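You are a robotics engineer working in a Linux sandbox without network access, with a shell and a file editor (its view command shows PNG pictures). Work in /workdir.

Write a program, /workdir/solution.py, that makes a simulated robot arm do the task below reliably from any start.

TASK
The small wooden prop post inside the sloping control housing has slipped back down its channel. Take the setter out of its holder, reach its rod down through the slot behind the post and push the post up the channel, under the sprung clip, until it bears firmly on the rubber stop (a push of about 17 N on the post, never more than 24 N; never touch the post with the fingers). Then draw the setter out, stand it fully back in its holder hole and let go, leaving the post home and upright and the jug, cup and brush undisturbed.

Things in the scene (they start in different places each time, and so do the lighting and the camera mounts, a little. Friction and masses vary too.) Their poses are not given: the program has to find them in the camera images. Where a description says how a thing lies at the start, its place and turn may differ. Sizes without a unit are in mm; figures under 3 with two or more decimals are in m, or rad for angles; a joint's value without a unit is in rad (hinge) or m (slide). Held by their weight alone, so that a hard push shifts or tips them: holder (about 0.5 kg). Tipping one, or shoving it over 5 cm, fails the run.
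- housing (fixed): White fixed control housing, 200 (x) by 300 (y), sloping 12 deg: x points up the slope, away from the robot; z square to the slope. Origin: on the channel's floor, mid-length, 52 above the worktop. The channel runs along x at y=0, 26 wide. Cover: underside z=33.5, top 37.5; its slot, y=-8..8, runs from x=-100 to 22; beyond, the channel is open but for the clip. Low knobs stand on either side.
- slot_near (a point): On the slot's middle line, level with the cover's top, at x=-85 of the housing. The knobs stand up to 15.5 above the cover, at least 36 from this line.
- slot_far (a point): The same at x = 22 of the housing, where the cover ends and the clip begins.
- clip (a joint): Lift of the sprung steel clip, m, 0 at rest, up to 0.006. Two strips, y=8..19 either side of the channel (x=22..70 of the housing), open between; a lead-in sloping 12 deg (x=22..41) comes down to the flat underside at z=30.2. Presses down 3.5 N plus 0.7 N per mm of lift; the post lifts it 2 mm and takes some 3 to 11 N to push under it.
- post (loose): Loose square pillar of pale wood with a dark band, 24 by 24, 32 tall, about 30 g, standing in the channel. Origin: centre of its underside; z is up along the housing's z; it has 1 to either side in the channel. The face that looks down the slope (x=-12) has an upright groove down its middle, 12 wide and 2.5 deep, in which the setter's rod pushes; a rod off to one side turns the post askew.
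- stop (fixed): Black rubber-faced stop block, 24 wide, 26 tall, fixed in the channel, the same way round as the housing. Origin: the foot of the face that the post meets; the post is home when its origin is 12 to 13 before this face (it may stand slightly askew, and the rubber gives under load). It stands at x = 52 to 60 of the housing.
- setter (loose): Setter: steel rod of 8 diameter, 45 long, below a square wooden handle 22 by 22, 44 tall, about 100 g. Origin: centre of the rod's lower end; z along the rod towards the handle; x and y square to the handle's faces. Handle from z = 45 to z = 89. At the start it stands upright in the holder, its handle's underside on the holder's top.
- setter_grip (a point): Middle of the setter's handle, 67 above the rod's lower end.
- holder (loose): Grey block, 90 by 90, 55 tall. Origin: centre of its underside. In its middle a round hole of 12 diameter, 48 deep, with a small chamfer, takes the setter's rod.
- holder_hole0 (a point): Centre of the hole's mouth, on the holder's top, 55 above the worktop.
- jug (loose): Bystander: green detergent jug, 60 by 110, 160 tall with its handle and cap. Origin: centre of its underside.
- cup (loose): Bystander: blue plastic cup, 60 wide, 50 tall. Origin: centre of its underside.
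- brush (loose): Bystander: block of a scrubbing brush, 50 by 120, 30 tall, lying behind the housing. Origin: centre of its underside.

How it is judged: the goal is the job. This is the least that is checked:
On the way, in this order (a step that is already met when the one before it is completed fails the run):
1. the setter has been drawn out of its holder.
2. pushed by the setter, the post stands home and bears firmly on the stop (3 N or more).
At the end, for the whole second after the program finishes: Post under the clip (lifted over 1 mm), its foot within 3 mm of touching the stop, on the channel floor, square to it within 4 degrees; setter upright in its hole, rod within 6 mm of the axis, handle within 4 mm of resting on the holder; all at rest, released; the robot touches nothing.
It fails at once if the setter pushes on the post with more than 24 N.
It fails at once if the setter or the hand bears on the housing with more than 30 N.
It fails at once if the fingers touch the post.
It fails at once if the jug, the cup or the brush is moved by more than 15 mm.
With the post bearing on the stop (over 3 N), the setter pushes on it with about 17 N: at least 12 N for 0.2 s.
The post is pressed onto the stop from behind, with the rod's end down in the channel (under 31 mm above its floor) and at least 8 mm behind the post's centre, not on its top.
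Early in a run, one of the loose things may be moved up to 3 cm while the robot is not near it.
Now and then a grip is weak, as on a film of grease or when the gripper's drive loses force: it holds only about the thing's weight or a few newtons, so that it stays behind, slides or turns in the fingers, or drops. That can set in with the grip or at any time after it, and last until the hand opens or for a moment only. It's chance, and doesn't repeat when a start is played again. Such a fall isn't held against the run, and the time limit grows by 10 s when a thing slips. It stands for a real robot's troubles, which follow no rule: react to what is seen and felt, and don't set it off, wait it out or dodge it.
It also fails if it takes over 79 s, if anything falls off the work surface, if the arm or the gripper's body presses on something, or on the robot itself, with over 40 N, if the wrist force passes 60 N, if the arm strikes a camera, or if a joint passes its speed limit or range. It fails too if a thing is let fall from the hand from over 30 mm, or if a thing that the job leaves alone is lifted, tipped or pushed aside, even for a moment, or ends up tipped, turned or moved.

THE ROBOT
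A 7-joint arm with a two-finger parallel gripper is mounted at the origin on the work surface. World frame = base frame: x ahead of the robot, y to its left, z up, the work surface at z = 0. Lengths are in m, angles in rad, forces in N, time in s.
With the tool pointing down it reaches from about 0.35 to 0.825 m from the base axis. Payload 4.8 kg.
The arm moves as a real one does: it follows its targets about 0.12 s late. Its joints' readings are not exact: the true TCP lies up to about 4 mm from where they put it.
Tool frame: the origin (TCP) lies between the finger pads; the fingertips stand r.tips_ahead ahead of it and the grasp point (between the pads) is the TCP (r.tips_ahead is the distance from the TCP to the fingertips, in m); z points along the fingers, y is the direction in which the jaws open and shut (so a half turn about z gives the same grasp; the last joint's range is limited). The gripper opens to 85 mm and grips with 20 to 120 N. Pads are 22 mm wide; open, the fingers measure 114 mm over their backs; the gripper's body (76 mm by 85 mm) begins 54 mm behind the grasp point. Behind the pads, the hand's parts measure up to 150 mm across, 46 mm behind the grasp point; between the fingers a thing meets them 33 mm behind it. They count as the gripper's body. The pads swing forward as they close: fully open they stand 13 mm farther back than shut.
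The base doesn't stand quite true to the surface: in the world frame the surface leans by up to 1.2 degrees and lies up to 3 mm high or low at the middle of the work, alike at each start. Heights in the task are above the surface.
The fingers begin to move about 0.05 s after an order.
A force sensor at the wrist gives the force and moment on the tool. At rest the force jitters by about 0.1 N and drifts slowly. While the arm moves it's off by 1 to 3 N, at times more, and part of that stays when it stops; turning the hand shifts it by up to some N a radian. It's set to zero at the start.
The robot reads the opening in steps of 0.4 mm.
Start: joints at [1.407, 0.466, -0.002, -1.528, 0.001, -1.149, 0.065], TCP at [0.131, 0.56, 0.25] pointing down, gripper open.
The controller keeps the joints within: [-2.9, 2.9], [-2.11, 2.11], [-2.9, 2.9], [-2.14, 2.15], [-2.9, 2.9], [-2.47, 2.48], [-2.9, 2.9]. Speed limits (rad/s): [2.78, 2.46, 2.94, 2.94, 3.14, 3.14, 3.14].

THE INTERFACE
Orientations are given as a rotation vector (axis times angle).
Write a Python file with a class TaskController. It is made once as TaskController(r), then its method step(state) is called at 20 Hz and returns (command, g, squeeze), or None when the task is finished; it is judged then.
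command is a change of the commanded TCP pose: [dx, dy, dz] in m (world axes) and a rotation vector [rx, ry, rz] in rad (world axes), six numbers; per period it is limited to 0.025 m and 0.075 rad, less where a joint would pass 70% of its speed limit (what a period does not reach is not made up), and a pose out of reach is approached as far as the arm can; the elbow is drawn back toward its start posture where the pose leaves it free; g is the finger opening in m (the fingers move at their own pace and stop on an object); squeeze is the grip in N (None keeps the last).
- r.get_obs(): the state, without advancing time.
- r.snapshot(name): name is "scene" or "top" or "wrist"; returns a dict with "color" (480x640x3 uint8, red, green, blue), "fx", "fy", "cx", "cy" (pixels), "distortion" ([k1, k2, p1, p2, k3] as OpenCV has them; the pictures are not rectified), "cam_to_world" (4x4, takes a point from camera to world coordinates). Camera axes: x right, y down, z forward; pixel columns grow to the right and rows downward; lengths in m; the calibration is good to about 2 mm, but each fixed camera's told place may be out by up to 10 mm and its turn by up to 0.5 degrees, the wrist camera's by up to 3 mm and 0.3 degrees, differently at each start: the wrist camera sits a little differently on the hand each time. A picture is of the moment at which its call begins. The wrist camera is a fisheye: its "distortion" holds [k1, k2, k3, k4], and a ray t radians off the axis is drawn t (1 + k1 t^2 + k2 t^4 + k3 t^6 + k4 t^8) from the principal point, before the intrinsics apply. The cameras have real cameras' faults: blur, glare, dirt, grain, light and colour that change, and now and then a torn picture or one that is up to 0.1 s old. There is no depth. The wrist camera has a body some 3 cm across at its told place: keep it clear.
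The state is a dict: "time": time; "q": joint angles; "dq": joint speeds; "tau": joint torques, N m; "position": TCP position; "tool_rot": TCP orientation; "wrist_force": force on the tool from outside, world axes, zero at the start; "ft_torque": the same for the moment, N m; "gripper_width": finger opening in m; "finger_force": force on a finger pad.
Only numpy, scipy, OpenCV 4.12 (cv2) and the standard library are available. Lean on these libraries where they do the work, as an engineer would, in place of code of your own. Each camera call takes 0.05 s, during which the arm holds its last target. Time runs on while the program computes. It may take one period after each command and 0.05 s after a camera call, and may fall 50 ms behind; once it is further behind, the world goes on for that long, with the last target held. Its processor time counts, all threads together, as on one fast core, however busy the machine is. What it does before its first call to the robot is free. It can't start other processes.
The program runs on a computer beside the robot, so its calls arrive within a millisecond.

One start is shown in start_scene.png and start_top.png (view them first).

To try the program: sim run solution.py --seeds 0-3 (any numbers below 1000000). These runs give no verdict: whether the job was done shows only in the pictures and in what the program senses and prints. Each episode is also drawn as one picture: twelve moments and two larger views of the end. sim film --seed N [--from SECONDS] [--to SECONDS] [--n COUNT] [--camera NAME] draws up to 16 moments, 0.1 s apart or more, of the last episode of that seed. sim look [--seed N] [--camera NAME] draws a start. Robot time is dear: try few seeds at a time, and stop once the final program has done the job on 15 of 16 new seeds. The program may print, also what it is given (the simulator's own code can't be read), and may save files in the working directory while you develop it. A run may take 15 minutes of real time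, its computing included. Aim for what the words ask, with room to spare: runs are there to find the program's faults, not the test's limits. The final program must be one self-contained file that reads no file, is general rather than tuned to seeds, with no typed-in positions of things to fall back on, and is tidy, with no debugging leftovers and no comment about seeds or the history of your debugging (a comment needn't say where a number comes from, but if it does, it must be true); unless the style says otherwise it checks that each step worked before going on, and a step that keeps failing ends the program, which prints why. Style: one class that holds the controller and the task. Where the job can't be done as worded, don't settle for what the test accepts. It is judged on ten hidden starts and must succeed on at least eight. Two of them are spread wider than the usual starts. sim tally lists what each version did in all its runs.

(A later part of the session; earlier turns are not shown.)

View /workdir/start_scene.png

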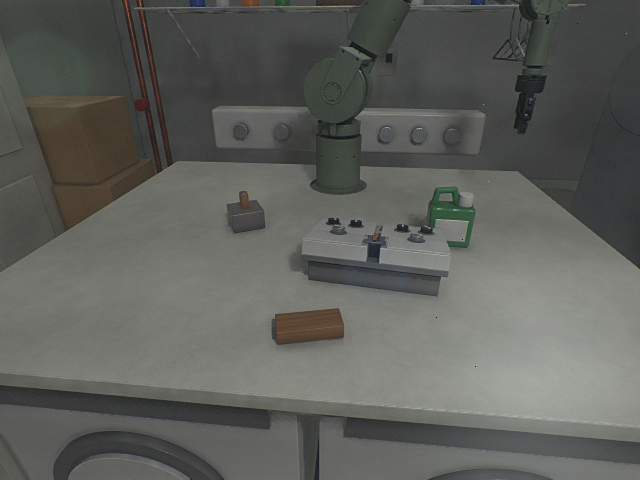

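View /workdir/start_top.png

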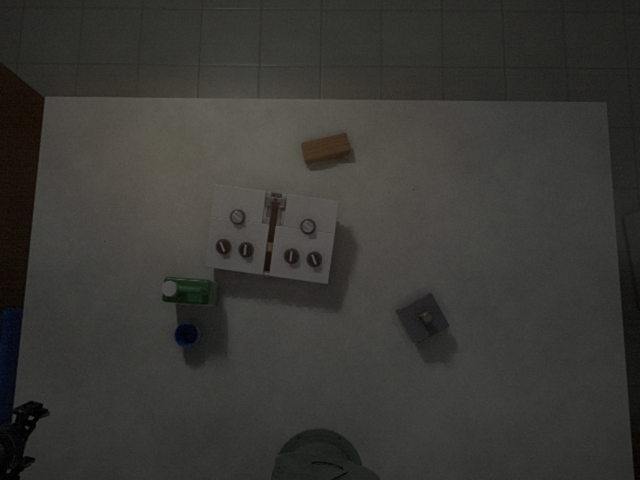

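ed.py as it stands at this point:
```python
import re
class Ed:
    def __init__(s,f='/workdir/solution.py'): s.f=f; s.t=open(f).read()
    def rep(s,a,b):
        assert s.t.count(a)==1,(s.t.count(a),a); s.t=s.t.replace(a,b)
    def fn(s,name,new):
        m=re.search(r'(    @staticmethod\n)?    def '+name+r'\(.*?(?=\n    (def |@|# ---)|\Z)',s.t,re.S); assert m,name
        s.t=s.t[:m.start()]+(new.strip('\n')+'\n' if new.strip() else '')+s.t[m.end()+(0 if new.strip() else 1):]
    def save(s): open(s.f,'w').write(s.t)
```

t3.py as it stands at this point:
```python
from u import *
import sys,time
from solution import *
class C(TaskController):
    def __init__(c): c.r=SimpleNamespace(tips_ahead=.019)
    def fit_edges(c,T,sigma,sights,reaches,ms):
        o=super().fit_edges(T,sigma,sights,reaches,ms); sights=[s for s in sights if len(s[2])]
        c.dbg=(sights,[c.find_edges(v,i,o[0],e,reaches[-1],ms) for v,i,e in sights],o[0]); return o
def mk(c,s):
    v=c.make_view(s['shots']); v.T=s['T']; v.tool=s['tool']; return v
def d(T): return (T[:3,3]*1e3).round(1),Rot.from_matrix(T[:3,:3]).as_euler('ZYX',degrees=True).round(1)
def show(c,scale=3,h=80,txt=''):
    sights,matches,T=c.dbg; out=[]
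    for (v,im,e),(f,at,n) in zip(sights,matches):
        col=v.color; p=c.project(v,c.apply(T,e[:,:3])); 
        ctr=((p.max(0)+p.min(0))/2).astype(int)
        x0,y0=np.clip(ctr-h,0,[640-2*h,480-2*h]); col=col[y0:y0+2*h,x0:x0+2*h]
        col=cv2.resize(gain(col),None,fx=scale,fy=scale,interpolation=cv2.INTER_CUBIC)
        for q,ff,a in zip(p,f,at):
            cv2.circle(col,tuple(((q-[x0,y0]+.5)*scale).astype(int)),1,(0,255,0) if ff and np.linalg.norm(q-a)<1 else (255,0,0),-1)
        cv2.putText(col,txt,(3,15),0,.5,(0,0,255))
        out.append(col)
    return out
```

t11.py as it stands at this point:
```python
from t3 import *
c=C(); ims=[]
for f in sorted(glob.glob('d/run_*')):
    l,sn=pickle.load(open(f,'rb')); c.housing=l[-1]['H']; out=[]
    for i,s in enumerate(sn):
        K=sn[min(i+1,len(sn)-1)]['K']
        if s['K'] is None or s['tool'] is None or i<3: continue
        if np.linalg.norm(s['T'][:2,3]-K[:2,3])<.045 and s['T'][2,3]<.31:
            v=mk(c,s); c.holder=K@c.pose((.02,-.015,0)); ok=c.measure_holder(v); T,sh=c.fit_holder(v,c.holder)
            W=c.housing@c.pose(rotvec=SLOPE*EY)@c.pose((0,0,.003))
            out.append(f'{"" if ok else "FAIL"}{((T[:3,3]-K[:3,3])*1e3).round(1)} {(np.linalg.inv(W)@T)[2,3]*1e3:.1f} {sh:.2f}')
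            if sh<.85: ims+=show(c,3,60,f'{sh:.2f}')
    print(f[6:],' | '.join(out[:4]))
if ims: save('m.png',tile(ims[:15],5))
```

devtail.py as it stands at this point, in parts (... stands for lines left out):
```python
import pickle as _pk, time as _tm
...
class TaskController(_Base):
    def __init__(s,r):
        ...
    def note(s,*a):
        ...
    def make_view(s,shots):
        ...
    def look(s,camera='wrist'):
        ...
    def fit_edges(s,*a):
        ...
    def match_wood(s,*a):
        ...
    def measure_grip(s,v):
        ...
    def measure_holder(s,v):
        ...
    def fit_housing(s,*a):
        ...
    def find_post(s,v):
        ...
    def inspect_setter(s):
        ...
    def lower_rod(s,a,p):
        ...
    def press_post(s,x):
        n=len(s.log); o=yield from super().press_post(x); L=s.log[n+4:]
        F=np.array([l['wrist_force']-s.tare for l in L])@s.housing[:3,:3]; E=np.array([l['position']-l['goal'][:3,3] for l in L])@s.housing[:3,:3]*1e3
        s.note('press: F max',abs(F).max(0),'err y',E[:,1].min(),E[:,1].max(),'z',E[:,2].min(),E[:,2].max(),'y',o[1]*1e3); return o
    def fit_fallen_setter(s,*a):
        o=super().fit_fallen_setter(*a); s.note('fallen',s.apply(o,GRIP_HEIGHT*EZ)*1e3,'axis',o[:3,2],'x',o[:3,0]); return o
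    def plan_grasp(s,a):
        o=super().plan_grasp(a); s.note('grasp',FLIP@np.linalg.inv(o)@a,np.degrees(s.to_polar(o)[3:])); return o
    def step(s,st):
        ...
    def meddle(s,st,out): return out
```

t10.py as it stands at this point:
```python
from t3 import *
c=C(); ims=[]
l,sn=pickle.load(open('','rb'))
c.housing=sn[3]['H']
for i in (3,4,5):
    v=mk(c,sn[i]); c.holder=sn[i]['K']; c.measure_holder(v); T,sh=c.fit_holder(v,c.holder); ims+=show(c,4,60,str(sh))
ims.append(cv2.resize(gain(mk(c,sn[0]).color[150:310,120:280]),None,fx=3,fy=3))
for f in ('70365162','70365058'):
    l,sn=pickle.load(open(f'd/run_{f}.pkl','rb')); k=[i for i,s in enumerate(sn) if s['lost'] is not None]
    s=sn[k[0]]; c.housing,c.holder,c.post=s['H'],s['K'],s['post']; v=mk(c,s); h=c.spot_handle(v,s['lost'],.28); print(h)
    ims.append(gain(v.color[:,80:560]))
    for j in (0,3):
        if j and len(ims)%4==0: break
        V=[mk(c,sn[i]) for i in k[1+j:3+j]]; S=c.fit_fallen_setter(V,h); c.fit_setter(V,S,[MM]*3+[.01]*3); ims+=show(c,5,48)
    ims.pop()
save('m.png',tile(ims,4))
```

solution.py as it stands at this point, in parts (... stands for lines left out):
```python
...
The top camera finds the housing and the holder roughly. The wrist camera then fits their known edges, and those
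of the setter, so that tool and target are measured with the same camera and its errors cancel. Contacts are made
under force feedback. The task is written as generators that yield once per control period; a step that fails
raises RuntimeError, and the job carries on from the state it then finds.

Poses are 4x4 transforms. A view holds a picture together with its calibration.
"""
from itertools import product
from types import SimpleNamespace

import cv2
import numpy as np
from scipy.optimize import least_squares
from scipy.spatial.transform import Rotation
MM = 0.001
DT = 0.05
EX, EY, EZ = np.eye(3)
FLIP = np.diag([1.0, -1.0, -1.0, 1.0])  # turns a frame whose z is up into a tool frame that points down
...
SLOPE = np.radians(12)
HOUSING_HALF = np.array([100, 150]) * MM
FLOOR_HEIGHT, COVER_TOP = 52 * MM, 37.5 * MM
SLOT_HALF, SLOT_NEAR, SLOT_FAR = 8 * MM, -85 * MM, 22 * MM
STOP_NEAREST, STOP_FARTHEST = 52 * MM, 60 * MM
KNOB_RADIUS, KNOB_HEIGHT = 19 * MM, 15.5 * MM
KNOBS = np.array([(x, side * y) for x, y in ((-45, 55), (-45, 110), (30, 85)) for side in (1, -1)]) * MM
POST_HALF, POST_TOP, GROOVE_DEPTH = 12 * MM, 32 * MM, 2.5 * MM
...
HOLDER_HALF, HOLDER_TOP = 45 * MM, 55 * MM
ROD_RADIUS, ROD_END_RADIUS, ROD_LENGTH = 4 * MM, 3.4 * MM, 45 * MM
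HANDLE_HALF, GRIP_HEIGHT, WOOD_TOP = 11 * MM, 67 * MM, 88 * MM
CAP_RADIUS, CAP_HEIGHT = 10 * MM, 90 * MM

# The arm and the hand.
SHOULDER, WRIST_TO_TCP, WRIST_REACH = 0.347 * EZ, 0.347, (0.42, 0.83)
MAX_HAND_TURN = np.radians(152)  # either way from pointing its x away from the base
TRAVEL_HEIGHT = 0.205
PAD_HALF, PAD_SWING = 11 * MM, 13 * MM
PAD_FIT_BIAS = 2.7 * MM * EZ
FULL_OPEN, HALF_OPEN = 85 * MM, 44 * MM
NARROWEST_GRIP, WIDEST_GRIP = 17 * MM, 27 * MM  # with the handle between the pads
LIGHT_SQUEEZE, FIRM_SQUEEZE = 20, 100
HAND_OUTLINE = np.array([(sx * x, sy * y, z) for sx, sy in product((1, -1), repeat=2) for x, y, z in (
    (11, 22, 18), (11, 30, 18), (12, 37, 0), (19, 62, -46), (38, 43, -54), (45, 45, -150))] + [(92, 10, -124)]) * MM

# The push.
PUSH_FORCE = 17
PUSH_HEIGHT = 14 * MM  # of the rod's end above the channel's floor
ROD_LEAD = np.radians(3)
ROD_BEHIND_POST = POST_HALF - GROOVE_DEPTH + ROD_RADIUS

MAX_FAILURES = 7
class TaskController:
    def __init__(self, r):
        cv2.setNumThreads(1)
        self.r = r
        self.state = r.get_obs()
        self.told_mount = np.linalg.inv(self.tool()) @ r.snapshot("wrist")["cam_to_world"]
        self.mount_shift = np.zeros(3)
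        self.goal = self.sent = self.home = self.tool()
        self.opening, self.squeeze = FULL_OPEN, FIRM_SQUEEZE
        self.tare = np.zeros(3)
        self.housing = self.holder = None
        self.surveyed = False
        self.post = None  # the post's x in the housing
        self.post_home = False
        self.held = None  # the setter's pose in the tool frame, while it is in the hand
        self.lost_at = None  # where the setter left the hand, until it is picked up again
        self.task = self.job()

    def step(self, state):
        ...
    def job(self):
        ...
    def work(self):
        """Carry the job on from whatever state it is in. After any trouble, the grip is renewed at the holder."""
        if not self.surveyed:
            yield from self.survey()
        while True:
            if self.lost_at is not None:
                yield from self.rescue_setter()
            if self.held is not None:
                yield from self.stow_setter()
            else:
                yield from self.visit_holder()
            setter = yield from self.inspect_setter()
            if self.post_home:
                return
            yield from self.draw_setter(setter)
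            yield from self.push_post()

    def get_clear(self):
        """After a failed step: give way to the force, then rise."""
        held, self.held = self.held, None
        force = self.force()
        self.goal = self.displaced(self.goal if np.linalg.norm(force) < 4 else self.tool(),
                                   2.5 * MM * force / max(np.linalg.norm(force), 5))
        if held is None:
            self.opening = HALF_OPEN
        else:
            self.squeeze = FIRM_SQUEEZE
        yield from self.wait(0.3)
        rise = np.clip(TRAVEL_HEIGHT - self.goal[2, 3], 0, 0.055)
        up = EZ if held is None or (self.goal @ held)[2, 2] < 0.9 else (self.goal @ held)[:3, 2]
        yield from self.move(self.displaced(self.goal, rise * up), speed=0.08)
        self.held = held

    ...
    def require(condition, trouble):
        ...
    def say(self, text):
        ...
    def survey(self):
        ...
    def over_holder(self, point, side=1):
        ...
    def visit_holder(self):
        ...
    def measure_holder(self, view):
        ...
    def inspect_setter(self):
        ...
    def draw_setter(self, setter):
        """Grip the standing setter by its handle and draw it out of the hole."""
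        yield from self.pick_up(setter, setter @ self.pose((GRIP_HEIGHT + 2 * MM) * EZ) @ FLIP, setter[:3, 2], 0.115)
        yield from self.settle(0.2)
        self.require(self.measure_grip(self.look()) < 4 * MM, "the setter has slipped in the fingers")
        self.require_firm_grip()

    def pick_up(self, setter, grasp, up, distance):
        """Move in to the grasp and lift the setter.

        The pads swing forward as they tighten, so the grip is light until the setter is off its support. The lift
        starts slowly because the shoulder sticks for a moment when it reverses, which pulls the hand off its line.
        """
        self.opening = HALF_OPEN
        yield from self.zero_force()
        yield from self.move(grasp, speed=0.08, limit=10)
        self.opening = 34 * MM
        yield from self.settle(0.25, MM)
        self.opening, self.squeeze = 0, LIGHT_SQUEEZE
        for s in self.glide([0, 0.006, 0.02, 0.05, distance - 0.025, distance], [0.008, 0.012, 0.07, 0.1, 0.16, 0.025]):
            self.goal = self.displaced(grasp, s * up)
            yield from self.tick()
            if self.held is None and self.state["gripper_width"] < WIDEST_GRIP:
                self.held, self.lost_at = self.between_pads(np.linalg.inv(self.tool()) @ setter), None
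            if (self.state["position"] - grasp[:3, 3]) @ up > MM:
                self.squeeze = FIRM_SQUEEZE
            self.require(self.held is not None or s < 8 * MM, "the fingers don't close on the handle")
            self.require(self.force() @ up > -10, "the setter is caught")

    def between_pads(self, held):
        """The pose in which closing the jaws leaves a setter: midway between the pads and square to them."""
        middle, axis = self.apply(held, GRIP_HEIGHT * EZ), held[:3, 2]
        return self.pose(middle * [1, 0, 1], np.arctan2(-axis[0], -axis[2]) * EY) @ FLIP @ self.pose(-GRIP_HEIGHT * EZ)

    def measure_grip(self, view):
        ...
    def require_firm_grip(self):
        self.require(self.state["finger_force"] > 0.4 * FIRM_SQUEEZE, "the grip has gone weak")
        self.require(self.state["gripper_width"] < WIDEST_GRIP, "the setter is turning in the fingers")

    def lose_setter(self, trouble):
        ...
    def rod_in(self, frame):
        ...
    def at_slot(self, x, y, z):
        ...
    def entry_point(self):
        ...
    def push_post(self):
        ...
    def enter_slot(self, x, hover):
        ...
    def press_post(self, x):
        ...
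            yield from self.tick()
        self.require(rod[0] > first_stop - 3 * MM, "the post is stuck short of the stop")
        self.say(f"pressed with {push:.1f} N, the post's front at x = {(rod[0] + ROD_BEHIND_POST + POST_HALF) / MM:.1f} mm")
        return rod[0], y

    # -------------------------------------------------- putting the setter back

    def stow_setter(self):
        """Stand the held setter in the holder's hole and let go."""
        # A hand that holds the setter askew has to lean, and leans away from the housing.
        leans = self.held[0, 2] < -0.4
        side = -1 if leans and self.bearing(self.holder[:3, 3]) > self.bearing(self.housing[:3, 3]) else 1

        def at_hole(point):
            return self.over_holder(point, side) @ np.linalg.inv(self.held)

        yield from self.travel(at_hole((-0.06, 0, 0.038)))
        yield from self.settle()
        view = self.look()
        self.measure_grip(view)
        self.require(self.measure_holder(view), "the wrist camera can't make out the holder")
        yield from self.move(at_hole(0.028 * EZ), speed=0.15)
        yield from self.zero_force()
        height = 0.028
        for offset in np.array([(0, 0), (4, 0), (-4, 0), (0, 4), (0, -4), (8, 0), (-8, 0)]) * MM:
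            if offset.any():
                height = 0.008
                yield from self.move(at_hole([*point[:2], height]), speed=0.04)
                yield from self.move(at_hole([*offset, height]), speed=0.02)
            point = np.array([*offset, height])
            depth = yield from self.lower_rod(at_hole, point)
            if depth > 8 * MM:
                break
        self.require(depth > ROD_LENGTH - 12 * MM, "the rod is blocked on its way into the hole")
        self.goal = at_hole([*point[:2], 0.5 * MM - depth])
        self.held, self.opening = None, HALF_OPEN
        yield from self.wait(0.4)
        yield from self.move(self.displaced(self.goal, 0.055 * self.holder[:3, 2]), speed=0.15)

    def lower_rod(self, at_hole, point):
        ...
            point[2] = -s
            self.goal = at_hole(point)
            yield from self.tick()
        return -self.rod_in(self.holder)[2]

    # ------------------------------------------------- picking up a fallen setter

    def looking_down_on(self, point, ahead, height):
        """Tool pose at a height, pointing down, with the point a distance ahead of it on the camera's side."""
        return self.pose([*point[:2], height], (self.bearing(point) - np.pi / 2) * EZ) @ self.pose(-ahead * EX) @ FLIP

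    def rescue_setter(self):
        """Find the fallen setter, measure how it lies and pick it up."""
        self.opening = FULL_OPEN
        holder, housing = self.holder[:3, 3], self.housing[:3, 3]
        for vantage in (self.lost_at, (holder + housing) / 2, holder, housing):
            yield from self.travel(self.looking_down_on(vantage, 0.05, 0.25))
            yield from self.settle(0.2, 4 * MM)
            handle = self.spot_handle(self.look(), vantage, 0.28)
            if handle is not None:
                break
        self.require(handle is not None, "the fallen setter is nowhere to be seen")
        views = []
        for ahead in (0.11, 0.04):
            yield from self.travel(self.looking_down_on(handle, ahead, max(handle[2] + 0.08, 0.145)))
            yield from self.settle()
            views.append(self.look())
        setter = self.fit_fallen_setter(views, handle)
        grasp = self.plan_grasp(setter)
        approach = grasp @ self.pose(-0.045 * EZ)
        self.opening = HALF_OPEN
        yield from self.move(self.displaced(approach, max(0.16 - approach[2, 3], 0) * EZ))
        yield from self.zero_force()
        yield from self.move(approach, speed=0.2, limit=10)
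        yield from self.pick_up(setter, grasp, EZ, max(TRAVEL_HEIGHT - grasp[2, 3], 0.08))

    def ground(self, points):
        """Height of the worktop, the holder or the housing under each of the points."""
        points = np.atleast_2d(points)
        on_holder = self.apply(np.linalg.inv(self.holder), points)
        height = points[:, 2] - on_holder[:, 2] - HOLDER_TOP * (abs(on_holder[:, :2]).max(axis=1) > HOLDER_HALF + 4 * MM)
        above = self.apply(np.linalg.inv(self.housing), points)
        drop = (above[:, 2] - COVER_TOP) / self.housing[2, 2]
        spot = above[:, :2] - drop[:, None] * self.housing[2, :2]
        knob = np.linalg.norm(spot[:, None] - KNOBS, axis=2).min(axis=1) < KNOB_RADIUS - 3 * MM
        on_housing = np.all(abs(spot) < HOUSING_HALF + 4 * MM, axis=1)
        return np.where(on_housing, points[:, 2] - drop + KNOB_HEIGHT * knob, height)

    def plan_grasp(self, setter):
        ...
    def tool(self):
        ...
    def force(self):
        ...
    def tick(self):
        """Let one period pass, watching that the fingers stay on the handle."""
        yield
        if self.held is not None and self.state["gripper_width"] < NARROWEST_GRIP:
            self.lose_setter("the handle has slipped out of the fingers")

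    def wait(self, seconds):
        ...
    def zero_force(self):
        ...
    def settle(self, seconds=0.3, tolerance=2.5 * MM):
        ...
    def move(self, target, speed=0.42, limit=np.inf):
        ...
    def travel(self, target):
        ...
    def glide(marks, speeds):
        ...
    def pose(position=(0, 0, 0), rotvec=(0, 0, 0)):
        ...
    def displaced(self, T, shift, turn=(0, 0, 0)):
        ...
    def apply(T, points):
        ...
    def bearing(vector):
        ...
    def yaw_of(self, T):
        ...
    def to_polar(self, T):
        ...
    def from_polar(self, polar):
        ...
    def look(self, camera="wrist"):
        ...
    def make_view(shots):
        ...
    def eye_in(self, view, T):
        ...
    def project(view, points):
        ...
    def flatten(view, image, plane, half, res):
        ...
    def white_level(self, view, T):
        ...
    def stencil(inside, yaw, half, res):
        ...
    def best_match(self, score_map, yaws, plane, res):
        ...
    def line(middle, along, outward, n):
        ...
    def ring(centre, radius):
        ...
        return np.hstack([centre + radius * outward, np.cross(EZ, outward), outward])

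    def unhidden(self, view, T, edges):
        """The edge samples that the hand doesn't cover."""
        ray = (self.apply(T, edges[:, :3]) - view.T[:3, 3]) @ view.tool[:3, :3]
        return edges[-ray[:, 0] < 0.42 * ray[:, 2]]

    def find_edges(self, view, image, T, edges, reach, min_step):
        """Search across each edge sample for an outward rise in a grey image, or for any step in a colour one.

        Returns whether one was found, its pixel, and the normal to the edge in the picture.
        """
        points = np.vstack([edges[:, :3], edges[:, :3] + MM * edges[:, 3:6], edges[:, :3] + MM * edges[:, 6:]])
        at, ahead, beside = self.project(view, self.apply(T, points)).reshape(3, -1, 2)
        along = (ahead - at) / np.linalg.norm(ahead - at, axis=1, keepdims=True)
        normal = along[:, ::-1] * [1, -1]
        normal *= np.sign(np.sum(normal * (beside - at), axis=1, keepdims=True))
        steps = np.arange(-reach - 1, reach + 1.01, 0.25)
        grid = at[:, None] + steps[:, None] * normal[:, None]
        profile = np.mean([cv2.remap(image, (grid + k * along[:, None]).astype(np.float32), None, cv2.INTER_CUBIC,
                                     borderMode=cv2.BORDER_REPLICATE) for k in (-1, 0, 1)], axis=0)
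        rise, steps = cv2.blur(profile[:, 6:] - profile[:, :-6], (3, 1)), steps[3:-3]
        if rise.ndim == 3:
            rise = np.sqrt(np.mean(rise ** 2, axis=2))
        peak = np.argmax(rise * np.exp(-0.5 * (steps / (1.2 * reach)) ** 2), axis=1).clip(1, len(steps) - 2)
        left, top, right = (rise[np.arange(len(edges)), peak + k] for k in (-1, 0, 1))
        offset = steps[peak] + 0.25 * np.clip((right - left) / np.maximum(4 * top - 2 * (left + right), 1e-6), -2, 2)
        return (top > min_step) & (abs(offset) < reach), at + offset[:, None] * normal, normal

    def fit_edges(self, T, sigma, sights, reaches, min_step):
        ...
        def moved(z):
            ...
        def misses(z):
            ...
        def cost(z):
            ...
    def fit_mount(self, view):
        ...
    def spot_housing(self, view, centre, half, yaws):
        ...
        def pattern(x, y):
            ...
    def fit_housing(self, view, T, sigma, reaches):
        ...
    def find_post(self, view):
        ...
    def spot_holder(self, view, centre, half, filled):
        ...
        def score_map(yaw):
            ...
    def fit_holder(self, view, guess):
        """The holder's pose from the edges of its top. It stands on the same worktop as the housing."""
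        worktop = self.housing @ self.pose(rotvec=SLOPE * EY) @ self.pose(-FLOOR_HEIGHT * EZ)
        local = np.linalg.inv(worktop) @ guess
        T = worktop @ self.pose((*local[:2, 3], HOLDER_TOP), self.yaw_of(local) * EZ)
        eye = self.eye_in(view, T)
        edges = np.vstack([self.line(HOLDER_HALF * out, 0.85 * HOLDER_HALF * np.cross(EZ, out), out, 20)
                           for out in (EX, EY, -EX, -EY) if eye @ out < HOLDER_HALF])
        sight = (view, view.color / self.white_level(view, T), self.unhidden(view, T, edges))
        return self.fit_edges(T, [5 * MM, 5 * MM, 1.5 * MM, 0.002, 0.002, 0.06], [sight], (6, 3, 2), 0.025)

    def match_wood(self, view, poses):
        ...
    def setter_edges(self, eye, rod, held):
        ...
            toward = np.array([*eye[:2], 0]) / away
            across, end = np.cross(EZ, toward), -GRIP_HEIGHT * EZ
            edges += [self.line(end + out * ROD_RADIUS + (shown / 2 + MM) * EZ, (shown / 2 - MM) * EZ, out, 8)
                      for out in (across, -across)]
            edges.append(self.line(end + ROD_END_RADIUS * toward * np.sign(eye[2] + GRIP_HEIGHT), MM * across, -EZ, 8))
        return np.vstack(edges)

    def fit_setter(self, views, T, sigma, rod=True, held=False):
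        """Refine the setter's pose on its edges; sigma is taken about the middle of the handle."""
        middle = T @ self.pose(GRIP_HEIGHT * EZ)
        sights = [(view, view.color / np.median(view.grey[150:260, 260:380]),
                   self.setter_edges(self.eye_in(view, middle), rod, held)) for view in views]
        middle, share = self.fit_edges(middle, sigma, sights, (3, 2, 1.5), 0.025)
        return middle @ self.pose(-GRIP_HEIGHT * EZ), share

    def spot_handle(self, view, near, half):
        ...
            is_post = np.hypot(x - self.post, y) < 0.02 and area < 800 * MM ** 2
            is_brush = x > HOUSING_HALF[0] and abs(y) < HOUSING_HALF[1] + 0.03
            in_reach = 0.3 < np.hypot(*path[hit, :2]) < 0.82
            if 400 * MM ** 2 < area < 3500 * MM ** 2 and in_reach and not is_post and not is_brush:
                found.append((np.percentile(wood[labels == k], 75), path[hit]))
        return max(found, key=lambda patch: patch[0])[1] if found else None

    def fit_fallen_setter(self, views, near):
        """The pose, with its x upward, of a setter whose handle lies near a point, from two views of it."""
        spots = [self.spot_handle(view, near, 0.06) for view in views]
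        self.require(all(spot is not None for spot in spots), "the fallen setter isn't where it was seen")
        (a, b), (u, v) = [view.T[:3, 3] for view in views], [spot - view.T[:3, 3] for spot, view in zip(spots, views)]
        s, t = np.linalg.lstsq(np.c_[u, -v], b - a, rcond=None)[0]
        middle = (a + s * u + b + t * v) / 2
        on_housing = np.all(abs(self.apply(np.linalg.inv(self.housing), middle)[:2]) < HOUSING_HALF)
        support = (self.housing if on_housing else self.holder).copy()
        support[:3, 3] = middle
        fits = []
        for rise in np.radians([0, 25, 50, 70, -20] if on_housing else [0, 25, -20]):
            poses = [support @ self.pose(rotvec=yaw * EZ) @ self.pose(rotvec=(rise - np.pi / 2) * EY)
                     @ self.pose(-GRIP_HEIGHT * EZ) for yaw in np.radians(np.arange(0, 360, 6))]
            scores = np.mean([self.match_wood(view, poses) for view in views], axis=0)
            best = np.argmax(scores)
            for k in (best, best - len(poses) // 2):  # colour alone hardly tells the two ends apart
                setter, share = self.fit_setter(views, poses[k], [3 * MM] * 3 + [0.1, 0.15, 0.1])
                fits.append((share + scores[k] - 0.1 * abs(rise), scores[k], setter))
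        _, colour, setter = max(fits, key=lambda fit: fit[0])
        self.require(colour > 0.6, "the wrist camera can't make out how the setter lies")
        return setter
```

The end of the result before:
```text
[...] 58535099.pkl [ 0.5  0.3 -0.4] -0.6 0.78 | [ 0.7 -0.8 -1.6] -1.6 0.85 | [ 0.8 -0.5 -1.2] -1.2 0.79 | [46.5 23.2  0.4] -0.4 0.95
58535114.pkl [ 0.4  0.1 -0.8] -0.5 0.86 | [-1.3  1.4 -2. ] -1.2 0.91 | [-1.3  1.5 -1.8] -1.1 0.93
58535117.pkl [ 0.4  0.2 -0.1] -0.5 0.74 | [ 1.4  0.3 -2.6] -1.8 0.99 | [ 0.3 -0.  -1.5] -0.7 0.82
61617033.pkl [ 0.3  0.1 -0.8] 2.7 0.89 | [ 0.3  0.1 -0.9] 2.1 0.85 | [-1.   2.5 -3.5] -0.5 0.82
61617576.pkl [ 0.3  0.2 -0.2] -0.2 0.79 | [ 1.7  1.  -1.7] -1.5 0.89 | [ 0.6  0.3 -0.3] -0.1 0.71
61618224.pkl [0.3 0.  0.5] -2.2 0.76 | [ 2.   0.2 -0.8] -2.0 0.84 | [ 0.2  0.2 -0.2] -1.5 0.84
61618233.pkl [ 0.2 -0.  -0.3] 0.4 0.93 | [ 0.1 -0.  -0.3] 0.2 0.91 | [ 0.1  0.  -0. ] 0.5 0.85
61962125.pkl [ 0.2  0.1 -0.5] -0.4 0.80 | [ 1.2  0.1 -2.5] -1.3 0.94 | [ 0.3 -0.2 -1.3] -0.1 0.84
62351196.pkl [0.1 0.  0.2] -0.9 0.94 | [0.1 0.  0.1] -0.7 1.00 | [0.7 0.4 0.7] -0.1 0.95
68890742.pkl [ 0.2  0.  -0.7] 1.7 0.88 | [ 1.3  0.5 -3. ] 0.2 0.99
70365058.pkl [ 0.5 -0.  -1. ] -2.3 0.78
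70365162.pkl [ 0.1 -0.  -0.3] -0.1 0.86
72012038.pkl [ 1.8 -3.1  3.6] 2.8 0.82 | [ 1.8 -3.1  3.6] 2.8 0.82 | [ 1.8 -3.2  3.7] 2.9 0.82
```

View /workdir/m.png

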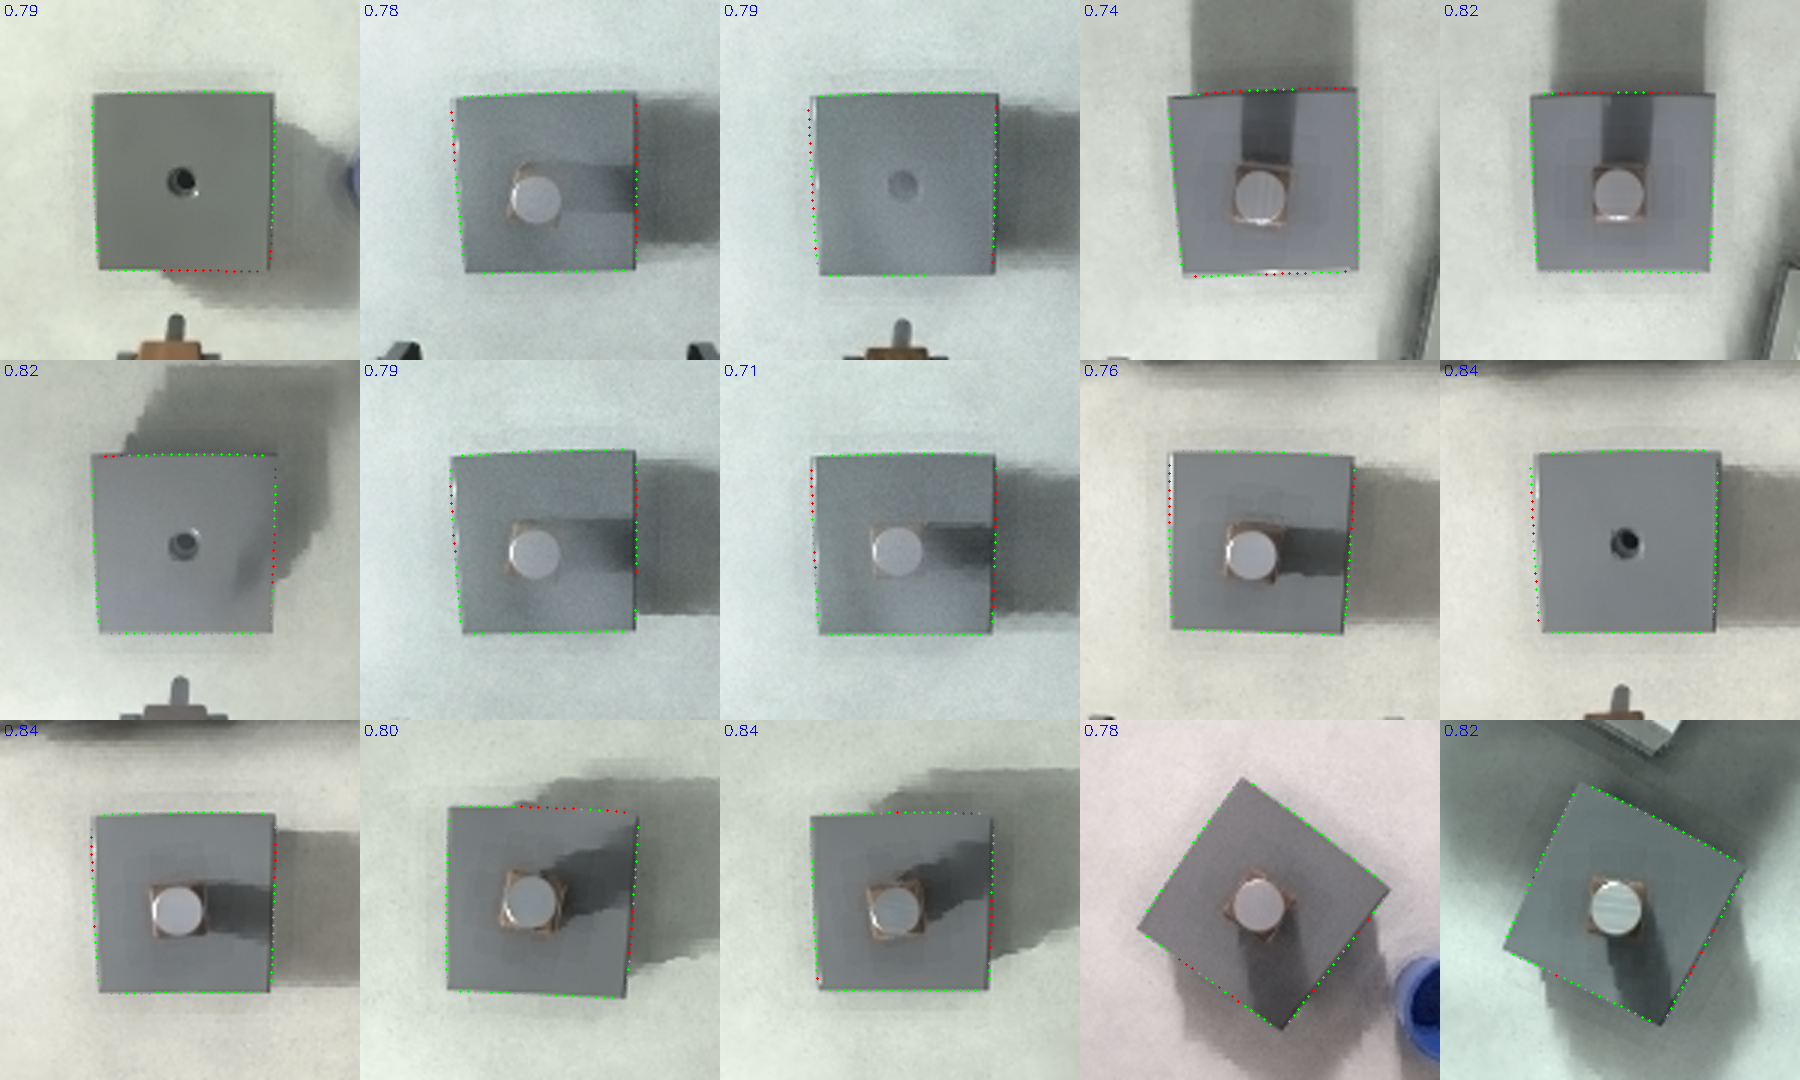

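```bash
cd /workdir; python3 - <<'E'
from ed import *
e=Ed()
e.rep('''    def find_edges(self, view, image, T, edges, reach, min_step):
        """Search across each edge sample for an outward rise in a grey image, or for any step in a colour one.

        Returns whether one was found, its pixel, and the normal to the edge in the picture.
''','''    def find_edges(self, view, image, T, edges, reach, min_step):
        """Search across each edge sample for a step in the image.

        In a grey image an outward rise is preferred to a fall. Returns whether a step was found, its pixel, and
        the normal to the edge in the picture.
''')
e.rep('''        if rise.ndim == 3:
            rise = np.sqrt(np.mean(rise ** 2, axis=2))
''','''        rise = np.sqrt(np.mean(rise ** 2, axis=2)) if rise.ndim == 3 else np.maximum(rise, -0.45 * rise)
''')
e.rep('''        sight = (view, view.color / self.white_level(view, T), self.unhidden(view, T, edges))
        return self.fit_edges(T, [5 * MM, 5 * MM, 1.5 * MM, 0.002, 0.002, 0.06], [sight], (6, 3, 2), 0.025)''','''        sight = (view, view.grey / self.white_level(view, T), self.unhidden(view, T, edges))
        return self.fit_edges(T, [5 * MM, 5 * MM, 1.5 * MM, 0.002, 0.002, 0.06], [sight], (6, 3, 2), 0.02)''')
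e.save()
s=open('t11.py').read()
s=s.replace("            if sh<.85","""            if s['held'] is not None:
                R,rs=c.fit_edges(T,[.002,.002,0,0,0,0],[(v,v.grey/c.white_level(v,T),c.ring(0*EZ,.0065))],(3,2),.02); out[-1]+=f' hole {((R-T)[:2,3]*1e3).round(1)} {rs:.2f}'
                im=gain(c.flatten(v,v.color,T,.015,.0001)); cv2.circle(im,(150,150),60,(0,255,0)); ims.append(im)
            if 0 and sh<.85""").replace("tile(ims[:15],5)","tile(ims[:18],6)")
open('t11.py','w').write(s)
E
python3 t11.py
```

View /workdir/m.png

```text
55719683.pkl [ 0.   0.1 -0. ] 0.6 0.96
57563961.pkl [ 0.  0. -0.] 0.3 1.00 | [0.  0.1 0.1] 0.2 0.84 hole [ 1.6 -0.3] 0.88 | [ 0.   0.1 -0. ] 0.2 1.00
58535085.pkl [0.  0.  0.1] -0.3 0.93 | [0.  0.  0.1] -0.3 1.00 hole [ 1.4 -0.5] 0.83 | [-0.1  0.2  0.4] 0.0 1.00
58535099.pkl [0.1 0.1 0.1] -0.1 0.90 | [ 0.  -1.1 -1. ] -1.0 0.79 hole [0.9 0.2] 0.83 | [-0.8 -1.3 -0.3] -0.3 0.84 hole [0.8 0.9] 0.67 | [46.5 23.2  0.4] -0.4 0.95
58535114.pkl [ 0.1 -0.  -0.2] 0.1 0.99 | [-2.   1.1 -0.4] 0.4 0.93 hole [ 1.5 -0.2] 0.79 | [-2.1  1.1  0.1] 0.9 0.91 hole [1.4 0. ] 0.96
58535117.pkl [0.2 0.1 0. ] -0.4 0.84 | [ 0.1  0.1 -0.1] 0.7 0.99 hole [1.8 0.2] 1.00 | [ 0.1 -0.  -1.2] -0.4 0.89
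61617033.pkl [ 0.1 -0.  -0.4] 3.1 0.97 | [ 0.2  0.  -0.7] 2.3 0.88 | [-0.8  2.2 -4.2] -1.2 0.75 hole [0.3 0.4] 0.92
61617576.pkl [0.1 0.1 0.1] 0.0 0.89 | [ 1.2  0.7 -1.3] -1.1 0.88 hole [0.2 0.2] 0.83 | [ 0.4  0.3 -0.2] 0.0 0.79
61618224.pkl [0.1 0.  0.5] -2.2 0.88 | [0.1 0.1 0.2] -1.0 0.85 hole [1.5 0.3] 1.00 | [ 0.   0.1 -0.1] -1.3 0.91
61618233.pkl [0. 0. 0.] 0.7 1.00 | [ 0.  0. -0.] 0.5 0.97 hole [1.3 0.2] 0.96 | [0.  0.1 0.2] 0.7 0.84
61962125.pkl [ 0.1  0.1 -0.1] 0.0 0.82 | [ 0.1  0.  -0.3] 1.0 0.84 hole [1.4 0.3] 1.00 | [ 0.1 -0.2 -1. ] 0.2 0.82
62351196.pkl [0.1 0.  0.2] -0.9 0.94 | [0.1 0.  0.1] -0.7 1.00 hole [1.9 0.1] 0.67 | [0.7 0.4 0.7] -0.1 0.95
68890742.pkl [ 0.1 -0.  -0.5] 1.9 0.91 | [ 1.   0.4 -2.5] 0.7 0.94 hole [ 0.8 -0.1] 1.00
70365058.pkl [ 0.3 -0.  -0.5] -1.8 0.79
70365162.pkl [ 0. -0. -0.] 0.2 0.89
72012038.pkl [ 1.4 -3.1  4.4] 3.6 0.93 | [ 1.5 -3.1  4.1] 3.3 0.86 | [ 1.5 -3.1  4.2] 3.4 0.85
```

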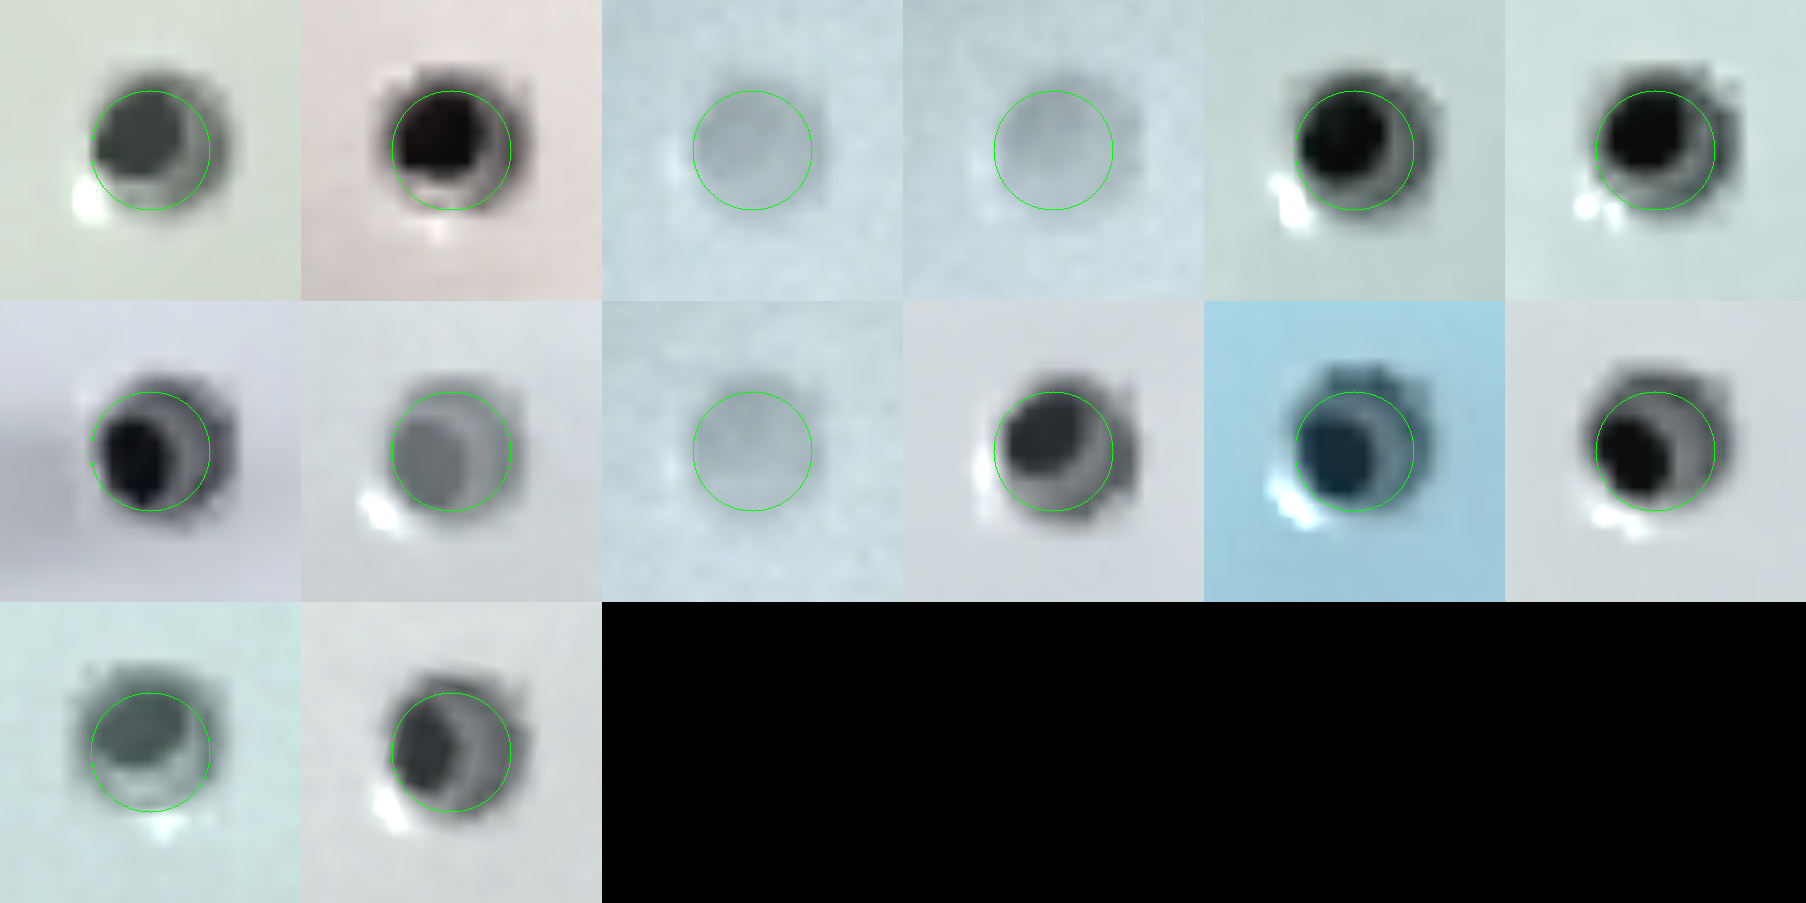

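```bash
cd /workdir; python3 - <<'E'
from ed import *
e=Ed()
e.rep('''NARROWEST_GRIP, WIDEST_GRIP = 17 * MM, 27 * MM  # with the handle between the pads
''','''GRIP_SLACK = 5 * MM  # how far the opening may differ from the width of what is gripped
MAX_LEAN = np.radians(72)  # between the hand and a setter that it is to stand up
''')
e.rep('''FULL_OPEN, HALF_OPEN = 85 * MM, 44 * MM''','''FULL_OPEN, HALF_OPEN = 85 * MM, 44 * MM''')
e.rep('''HAND_OUTLINE = np.array([(sx * x, sy * y, z) for sx, sy in product((1, -1), repeat=2) for x, y, z in (
    (11, 22, 18), (11, 30, 18), (12, 37, 0), (19, 62, -46), (38, 43, -54), (45, 45, -150))] + [(92, 10, -124)]) * MM
''','''FINGER_OUTLINE = np.array([(11, 0, 19), (11, 8, 19), (12, 15, 0), (19, 36, -46)]) * MM  # y from the pad's face
BODY_OUTLINE = np.array([(38, 43, -54), (45, 45, -150)]) * MM
CAMERA_RADIUS = 17 * MM
''')
e.rep('''        self.lost_at = None  # where''','''        self.gripped = 2 * HANDLE_HALF  # the width of the part that is gripped
        self.lost_at = None  # where''')
e.rep('''            if self.lost_at is not None:
                yield from self.rescue_setter()
            if self.held is not None:
''','''            yield from self.rescue_setter()
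            if self.held is not None:
''')
e.rep('''        yield from self.pick_up(setter, setter @ self.pose((GRIP_HEIGHT + 2 * MM) * EZ) @ FLIP, setter[:3, 2], 0.115)
        yield from self.settle(0.2)
        self.require(self.measure_grip(self.look()) < 4 * MM,''','''        grasp = setter @ self.pose((GRIP_HEIGHT + 2 * MM) * EZ) @ FLIP
        yield from self.pick_up(setter, grasp, 2 * HANDLE_HALF, setter[:3, 2], 0.115)
        yield from self.settle(0.2)
        self.require(self.measure_grip(self.look()) < 7 * MM,''')
e.rep("def pick_up(self, setter, grasp, up, distance):","def pick_up(self, setter, grasp, width, up, distance):")
e.rep('"""Move in to the grasp and lift the setter.','"""Move in to the grasp, close on a part of the setter that has the given width, and lift.')
e.rep('''        self.opening = HALF_OPEN
        yield from self.zero_force()
        yield from self.move(grasp, speed=0.08, limit=10)
        self.opening = 34 * MM
''','''        self.gripped, self.opening = width, width + 22 * MM
        yield from self.zero_force()
        yield from self.move(grasp, speed=0.08, limit=10)
        self.opening = width + 12 * MM
''')
e.rep('''self.state["gripper_width"] < WIDEST_GRIP:
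''','''self.state["gripper_width"] < width + GRIP_SLACK:
''')
e.rep('''< WIDEST_GRIP, "the setter is turning''','''< self.gripped + GRIP_SLACK, "the setter is turning''')
e.rep("< NARROWEST_GRIP:","< self.gripped - GRIP_SLACK:")
e.rep("the handle has slipped out of the fingers","the setter has slipped out of the fingers")
e.rep("watching that the fingers stay on the handle","watching that the fingers stay on the setter")
e.rep("the fingers don't close on the handle","the fingers don't close on the setter")
e.rep('''        middle, axis = self.apply(held, GRIP_HEIGHT * EZ), held[:3, 2]
        return self.pose(middle * [1, 0, 1], np.arctan2(-axis[0], -axis[2]) * EY) @ FLIP @ self.pose(-GRIP_HEIGHT * EZ)
''','''        middle = self.apply(held, GRIP_HEIGHT * EZ)
        return self.pose(middle * [1, 0, 1], self.lean_of(held) * EY) @ FLIP @ self.pose(-GRIP_HEIGHT * EZ)

    @staticmethod
    def lean_of(held):
        """The angle by which the rod points away from the fingers' direction, towards the camera's side."""
        return np.arctan2(-held[0, 2], -held[2, 2])
''')
e.rep('''        # A hand that holds the setter askew has to lean, and leans away from the housing.
        leans = self.held[0, 2] < -0.4
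        side = -1 if leans and self.bearing(self.holder[:3, 3]) > self.bearing(self.housing[:3, 3]) else 1
''','''        side = self.leaning_side() if self.lean_of(self.held) > 0.4 else 1
''')
e.rep('''    def stow_setter(self):''','''    def leaning_side(self):
        """The side, for over_holder, on which a hand that has to lean does so away from the housing."""
        return -1 if self.bearing(self.holder[:3, 3]) > self.bearing(self.housing[:3, 3]) else 1

    def stow_setter(self):''')
e.rep('''        self.held, self.opening = None, HALF_OPEN
        yield from self.wait(0.4)
        yield from self.move(self.displaced(self.goal, 0.055 * self.holder[:3, 2]), speed=0.15)
''','''        yield from self.let_go()

    def let_go(self):
        self.held, self.opening = None, HALF_OPEN
        yield from self.wait(0.4)
        yield from self.move(self.displaced(self.goal, 0.055 * self.holder[:3, 2]), speed=0.15)
''')
e.fn('looking_down_on','''
    def rescue_setter(self):
        """If the setter has fallen, get it into the hand in such a way that it can be stood up."""
        for _ in range(3):
            if self.lost_at is not None:
                setter = yield from self.find_fallen_setter()
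                yield from self.grasp_fallen_setter(setter)
            if self.held is None or (self.gripped > 2 * ROD_RADIUS and -0.7 < self.lean_of(self.held) < MAX_LEAN):
                return
            yield from self.lay_on_holder()
        raise RuntimeError("the setter can't be gripped so as to stand it up")

    def look_down_from(self, point, height):
        """The view from over a point, with the hand pointing down at the given height."""
        tool = self.pose([*point[:2], height], (self.bearing(point) - np.pi / 2) * EZ) @ FLIP
        yield from self.travel(tool @ self.pose(-self.told_mount[:3, 3] * [1, 1, 0]))
        yield from self.settle(0.2, 4 * MM)
        return self.look()
''')
old=e.t[e.t.index('    def rescue_setter(self):\n        """Find the fallen'):e.t.index("    def ground(self")]
e.rep(old,'''    def find_fallen_setter(self):
        self.opening = FULL_OPEN
        holder, housing = self.holder[:3, 3], self.housing[:3, 3]
        for vantage in (self.lost_at, (holder + housing) / 2, holder, housing - 0.13 * self.housing[:3, 0]):
            handle = self.spot_handle((yield from self.look_down_from(vantage, 0.23)), vantage, 0.28)
            if handle is not None:
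                break
        self.require(handle is not None, "the fallen setter is nowhere to be seen")
        away = (handle - housing) * [1, 1, 0]
        centre = handle + (0 if self.over_housing(handle) else 0.04 * away / np.linalg.norm(away))
        views = []
        for offset in (0.025, -0.025):
            views.append((yield from self.look_down_from(centre + offset, max(handle[2] + 0.08, 0.145))))
        return self.fit_fallen_setter(views, handle)

    def grasp_fallen_setter(self, setter):
        grasp, width = self.plan_grasp(setter)
        approach = grasp @ self.pose(-0.045 * EZ)
        self.opening = width + 22 * MM
        yield from self.move(self.displaced(approach, max(0.16 - approach[2, 3], 0) * EZ))
        yield from self.zero_force()
        yield from self.move(approach, speed=0.2, limit=10)
        up = EZ if width > 2 * ROD_RADIUS else EZ - 0.4 * setter[:3, 2]  # the handle may be under the housing's eaves
        yield from self.pick_up(setter, grasp, width, up / np.linalg.norm(up), max(TRAVEL_HEIGHT - grasp[2, 3], 0.08))

    def lay_on_holder(self):
        """Lay the setter on the holder's top, its rod towards the housing, where it can be gripped afresh."""
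        way = np.sign(self.lean_of(self.held))
        lying = self.over_holder(HANDLE_HALF * EZ, -way * self.leaning_side()) @ self.pose(rotvec=-way * np.pi / 2 * EY)
        place = lying @ self.pose(-GRIP_HEIGHT * EZ) @ np.linalg.inv(self.held)
        place = self.displaced(place, (5 * MM - min(self.clearance(place, self.gripped), 0)) * EZ)
        yield from self.travel(self.displaced(place, 0.04 * EZ))
        yield from self.zero_force()
        yield from self.move(place, speed=0.05, limit=10)
        self.lost_at = self.holder[:3, 3]
        yield from self.let_go()

    def over_housing(self, points):
        return np.all(abs(self.apply(np.linalg.inv(self.housing), points)[..., :2]) < HOUSING_HALF, axis=-1)

''')
e.fn('plan_grasp','''
    def clearance(self, tool, opening):
        """How far the hand's lowest point stands above what is under it."""
        quarter = np.vstack([FINGER_OUTLINE + opening / 2 * EY, BODY_OUTLINE])
        hand = np.vstack([quarter * (*signs, 1) for signs in product((1, 0, -1), (1, -1))])
        hand = np.vstack([self.apply(tool, hand), (tool @ self.told_mount)[:3, 3] - CAMERA_RADIUS * EZ])
        return np.min(hand[:, 2] - self.ground(hand))

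    def plan_grasp(self, setter):
        """A grasp on the fallen setter that has room and is in reach, and the width that it grips.

        The best are on the handle and lean towards its end. Failing that, any from above will do, even on the rod.
        """
        leaning = product(range(0, 71, 10), [GRIP_HEIGHT + 8 * MM], [0], [0])
        on_handle = product((90, 80, 100), GRIP_HEIGHT + np.array([0, -12, 12]) * MM, [0], (0, 180))
        on_rod = product((90, 80, 105), np.array([28, 12]) * MM, (0, 20, -20), (0, 180))
        for lean, along, roll, spin in chain(leaning, on_handle, on_rod):
            width = 2 * (HANDLE_HALF if along > ROD_LENGTH else ROD_RADIUS)
            for offset in np.array([0, 5, 9, 12, 15]) * MM:
                grasp = (setter @ self.pose(along * EZ, np.radians(roll) * EZ) @ self.pose(offset * EX, np.radians(lean) * EY)
                         @ FLIP @ self.pose(rotvec=np.radians(spin) * EZ))
                reach = np.linalg.norm(self.apply(grasp, -WRIST_TO_TCP * EZ) - SHOULDER)
                if grasp[2, 2] > -0.63 or not WRIST_REACH[0] < reach < WRIST_REACH[1]:
                    break
                if all(self.clearance(grasp @ self.pose(-back * EZ), width + 22 * MM) > 2.5 * MM for back in (0, 0.02, 0.045)):
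                    if abs(self.to_polar(grasp)[5]) < MAX_HAND_TURN:
                        return grasp, width
                    break
        raise RuntimeError("the hand can't get at the fallen setter")
''')
e.rep("from itertools import product","from itertools import chain, product")
e.fn('fit_fallen_setter','''
    def fit_fallen_setter(self, views, near):
        """The pose, with its x upward, of a setter whose handle lies near a point, from two views of it.

        It lies flat, except on the housing, where it may be propped up by the slot or a knob.
        """
        spots = [self.spot_handle(view, near, 0.06) for view in views]
        self.require(all(spot is not None for spot in spots), "the fallen setter isn't where it was seen")
        cases = [(0, np.mean(spots, axis=0), [MM, 3 * MM, 4 * MM, 0.1, 0.01, 0.01])]
        support = self.holder.copy()
        if self.over_housing(near) and near[2] > FLOOR_HEIGHT:
            a, b = (view.T[:3, 3] for view in views)
            s, t = np.linalg.lstsq(np.c_[spots[0] - a, b - spots[1]], b - a, rcond=None)[0]
            crossing = (a + s * (spots[0] - a) + b + t * (spots[1] - b)) / 2
            cases += [(rise, crossing, [3 * MM] * 3 + [0.1, 0.15, 0.1]) for rise in np.radians([-20, 20, 45, 68])]
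            support = self.housing.copy()
        fits = []
        for rise, middle, sigma in cases:
            support[:3, 3] = middle
            poses = [support @ self.pose(rotvec=yaw * EZ) @ self.pose(rotvec=(rise - np.pi / 2) * EY)
                     @ self.pose(-GRIP_HEIGHT * EZ) for yaw in np.radians(np.arange(0, 360, 6))]
            scores = np.mean([self.match_wood(view, poses) for view in views], axis=0)
            best = np.argmax(scores)
            for k in (best, best - len(poses) // 2):  # colour alone hardly tells the two ends apart
                setter, share = self.fit_setter(views, poses[k], sigma, min_step=0.05)
                fits.append((share + scores[k] - 0.05 * (rise != 0), scores[k], setter))
        _, colour, setter = max(fits, key=lambda fit: fit[0])
        self.require(colour > 0.6, "the wrist camera can't make out how the setter lies")
        return setter
''')
e.rep("rod=True, held=False):","rod=True, held=False, min_step=0.025):")
e.rep("sights, (3, 2, 1.5), 0.025)","sights, (3, 2, 1.5), min_step)")
e.save()
s=open('devtail.py').read().replace("FLIP@np.linalg.inv(o)@a,np.degrees(s.to_polar(o)[3:])","FLIP@np.linalg.inv(o[0])@a,np.degrees(s.to_polar(o[0])[3:]),o[1]*1e3")
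open('devtail.py','w').write(s)
E
cat > t12.py <<'E'
from t3 import *
c=C(); ims=[]
_f=C.fit_setter
def fs(c,*a,**k):
    o=_f(c,*a,**k); c.sh.append(round(o[1],2)); return o
C.fit_setter=fs
for f in sys.argv[1:]:
    l,sn=pickle.load(open(f'd/run_{f}.pkl','rb')); k=[i for i,s in enumerate(sn) if s['lost'] is not None]
    s=sn[k[0]]; c.housing,c.holder,c.post=s['H'],s['K'],s['post']; c.told_mount=np.linalg.inv(s['tool'])@s['T']
    for j in range(0,min(len(k)-2,12),3):
        v=mk(c,sn[k[j]]); h=c.spot_handle(v,sn[k[j]]['lost'],.28); c.sh=[]
        if j==0: ims.append(gain(v.color[:,80:560]))
        V=[mk(c,sn[i]) for i in k[1+j:3+j]]; t=time.time(); S=c.fit_fallen_setter(V,h); print(c.apply(S,.067*EZ),S[:3,2],np.array(c.sh),time.time()-t,end=' ')
        c.fit_setter(V,S,[MM/9]*3+[.001]*3); 
        if j==0: ims+=show(c,5,48)
        try: t=time.time(); g,w=c.plan_grasp(S); print(d(FLIP@np.linalg.inv(g)@S),w,time.time()-t)
        except RuntimeError as e: print(e,time.time()-t)
save('m.png',tile(ims,3))
E
python3 t12.py 70365162 70365058
```

```text
[0.4517 0.1519 0.016 ] [ 0.4139 -0.9103 -0.0002] [0.53 0.61] 0.07274532318115234 (array([ 28.,   0., -15.]), array([  0., -90.,   0.])) 0.008 0.03138422966003418
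[0.4516 0.1517 0.0163] [ 0.4135 -0.9105 -0.0075] [0.55 0.56] 0.07652473449707031 (array([ 28.,   0., -15.]), array([  0., -90.,   0.])) 0.008 0.028603792190551758
[0.4511 0.1527 0.0165] [-0.3716  0.9284  0.0049] [0.53 0.5 ] 0.07957315444946289 the hand can't get at the fallen setter 0.0542597770690918
[0.4511 0.1528 0.0158] [-0.3834  0.9236  0.0087] [0.57 0.57] 0.07520341873168945 the hand can't get at the fallen setter 0.056566715240478516
[0.4944 0.0718 0.0161] [ 0.0679 -0.9977 -0.0041] [0.43 0.71] 0.09694027900695801 (array([ 28.,   0., -12.]), array([  0., -90.,   0.])) 0.008 0.02917957305908203
[0.4937 0.0746 0.0131] [ 0.1222 -0.9924  0.0117] [0.35 0.52] 0.07658576965332031 (array([ 28.,  -0., -15.]), array([  0., -90.,   0.])) 0.008 0.028872966766357422
[0.4945 0.0741 0.0129] [ 0.067  -0.9977  0.0108] [0.36 0.63] 0.08944106101989746 (array([ 28.,   0., -15.]), array([  0., -90.,   0.])) 0.008 0.02820420265197754
[0.4946 0.074  0.0131] [ 0.0614 -0.9981  0.0094] [0.37 0.61] 0.08720207214355469 (array([ 28.,   0., -15.]), array([ -0., -90.,   0.])) 0.008 0.02831435203552246
<sys>:0: UserWarning: Gimbal lock detected. Setting third angle to zero since it is not possible to uniquely determine all angles.
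```

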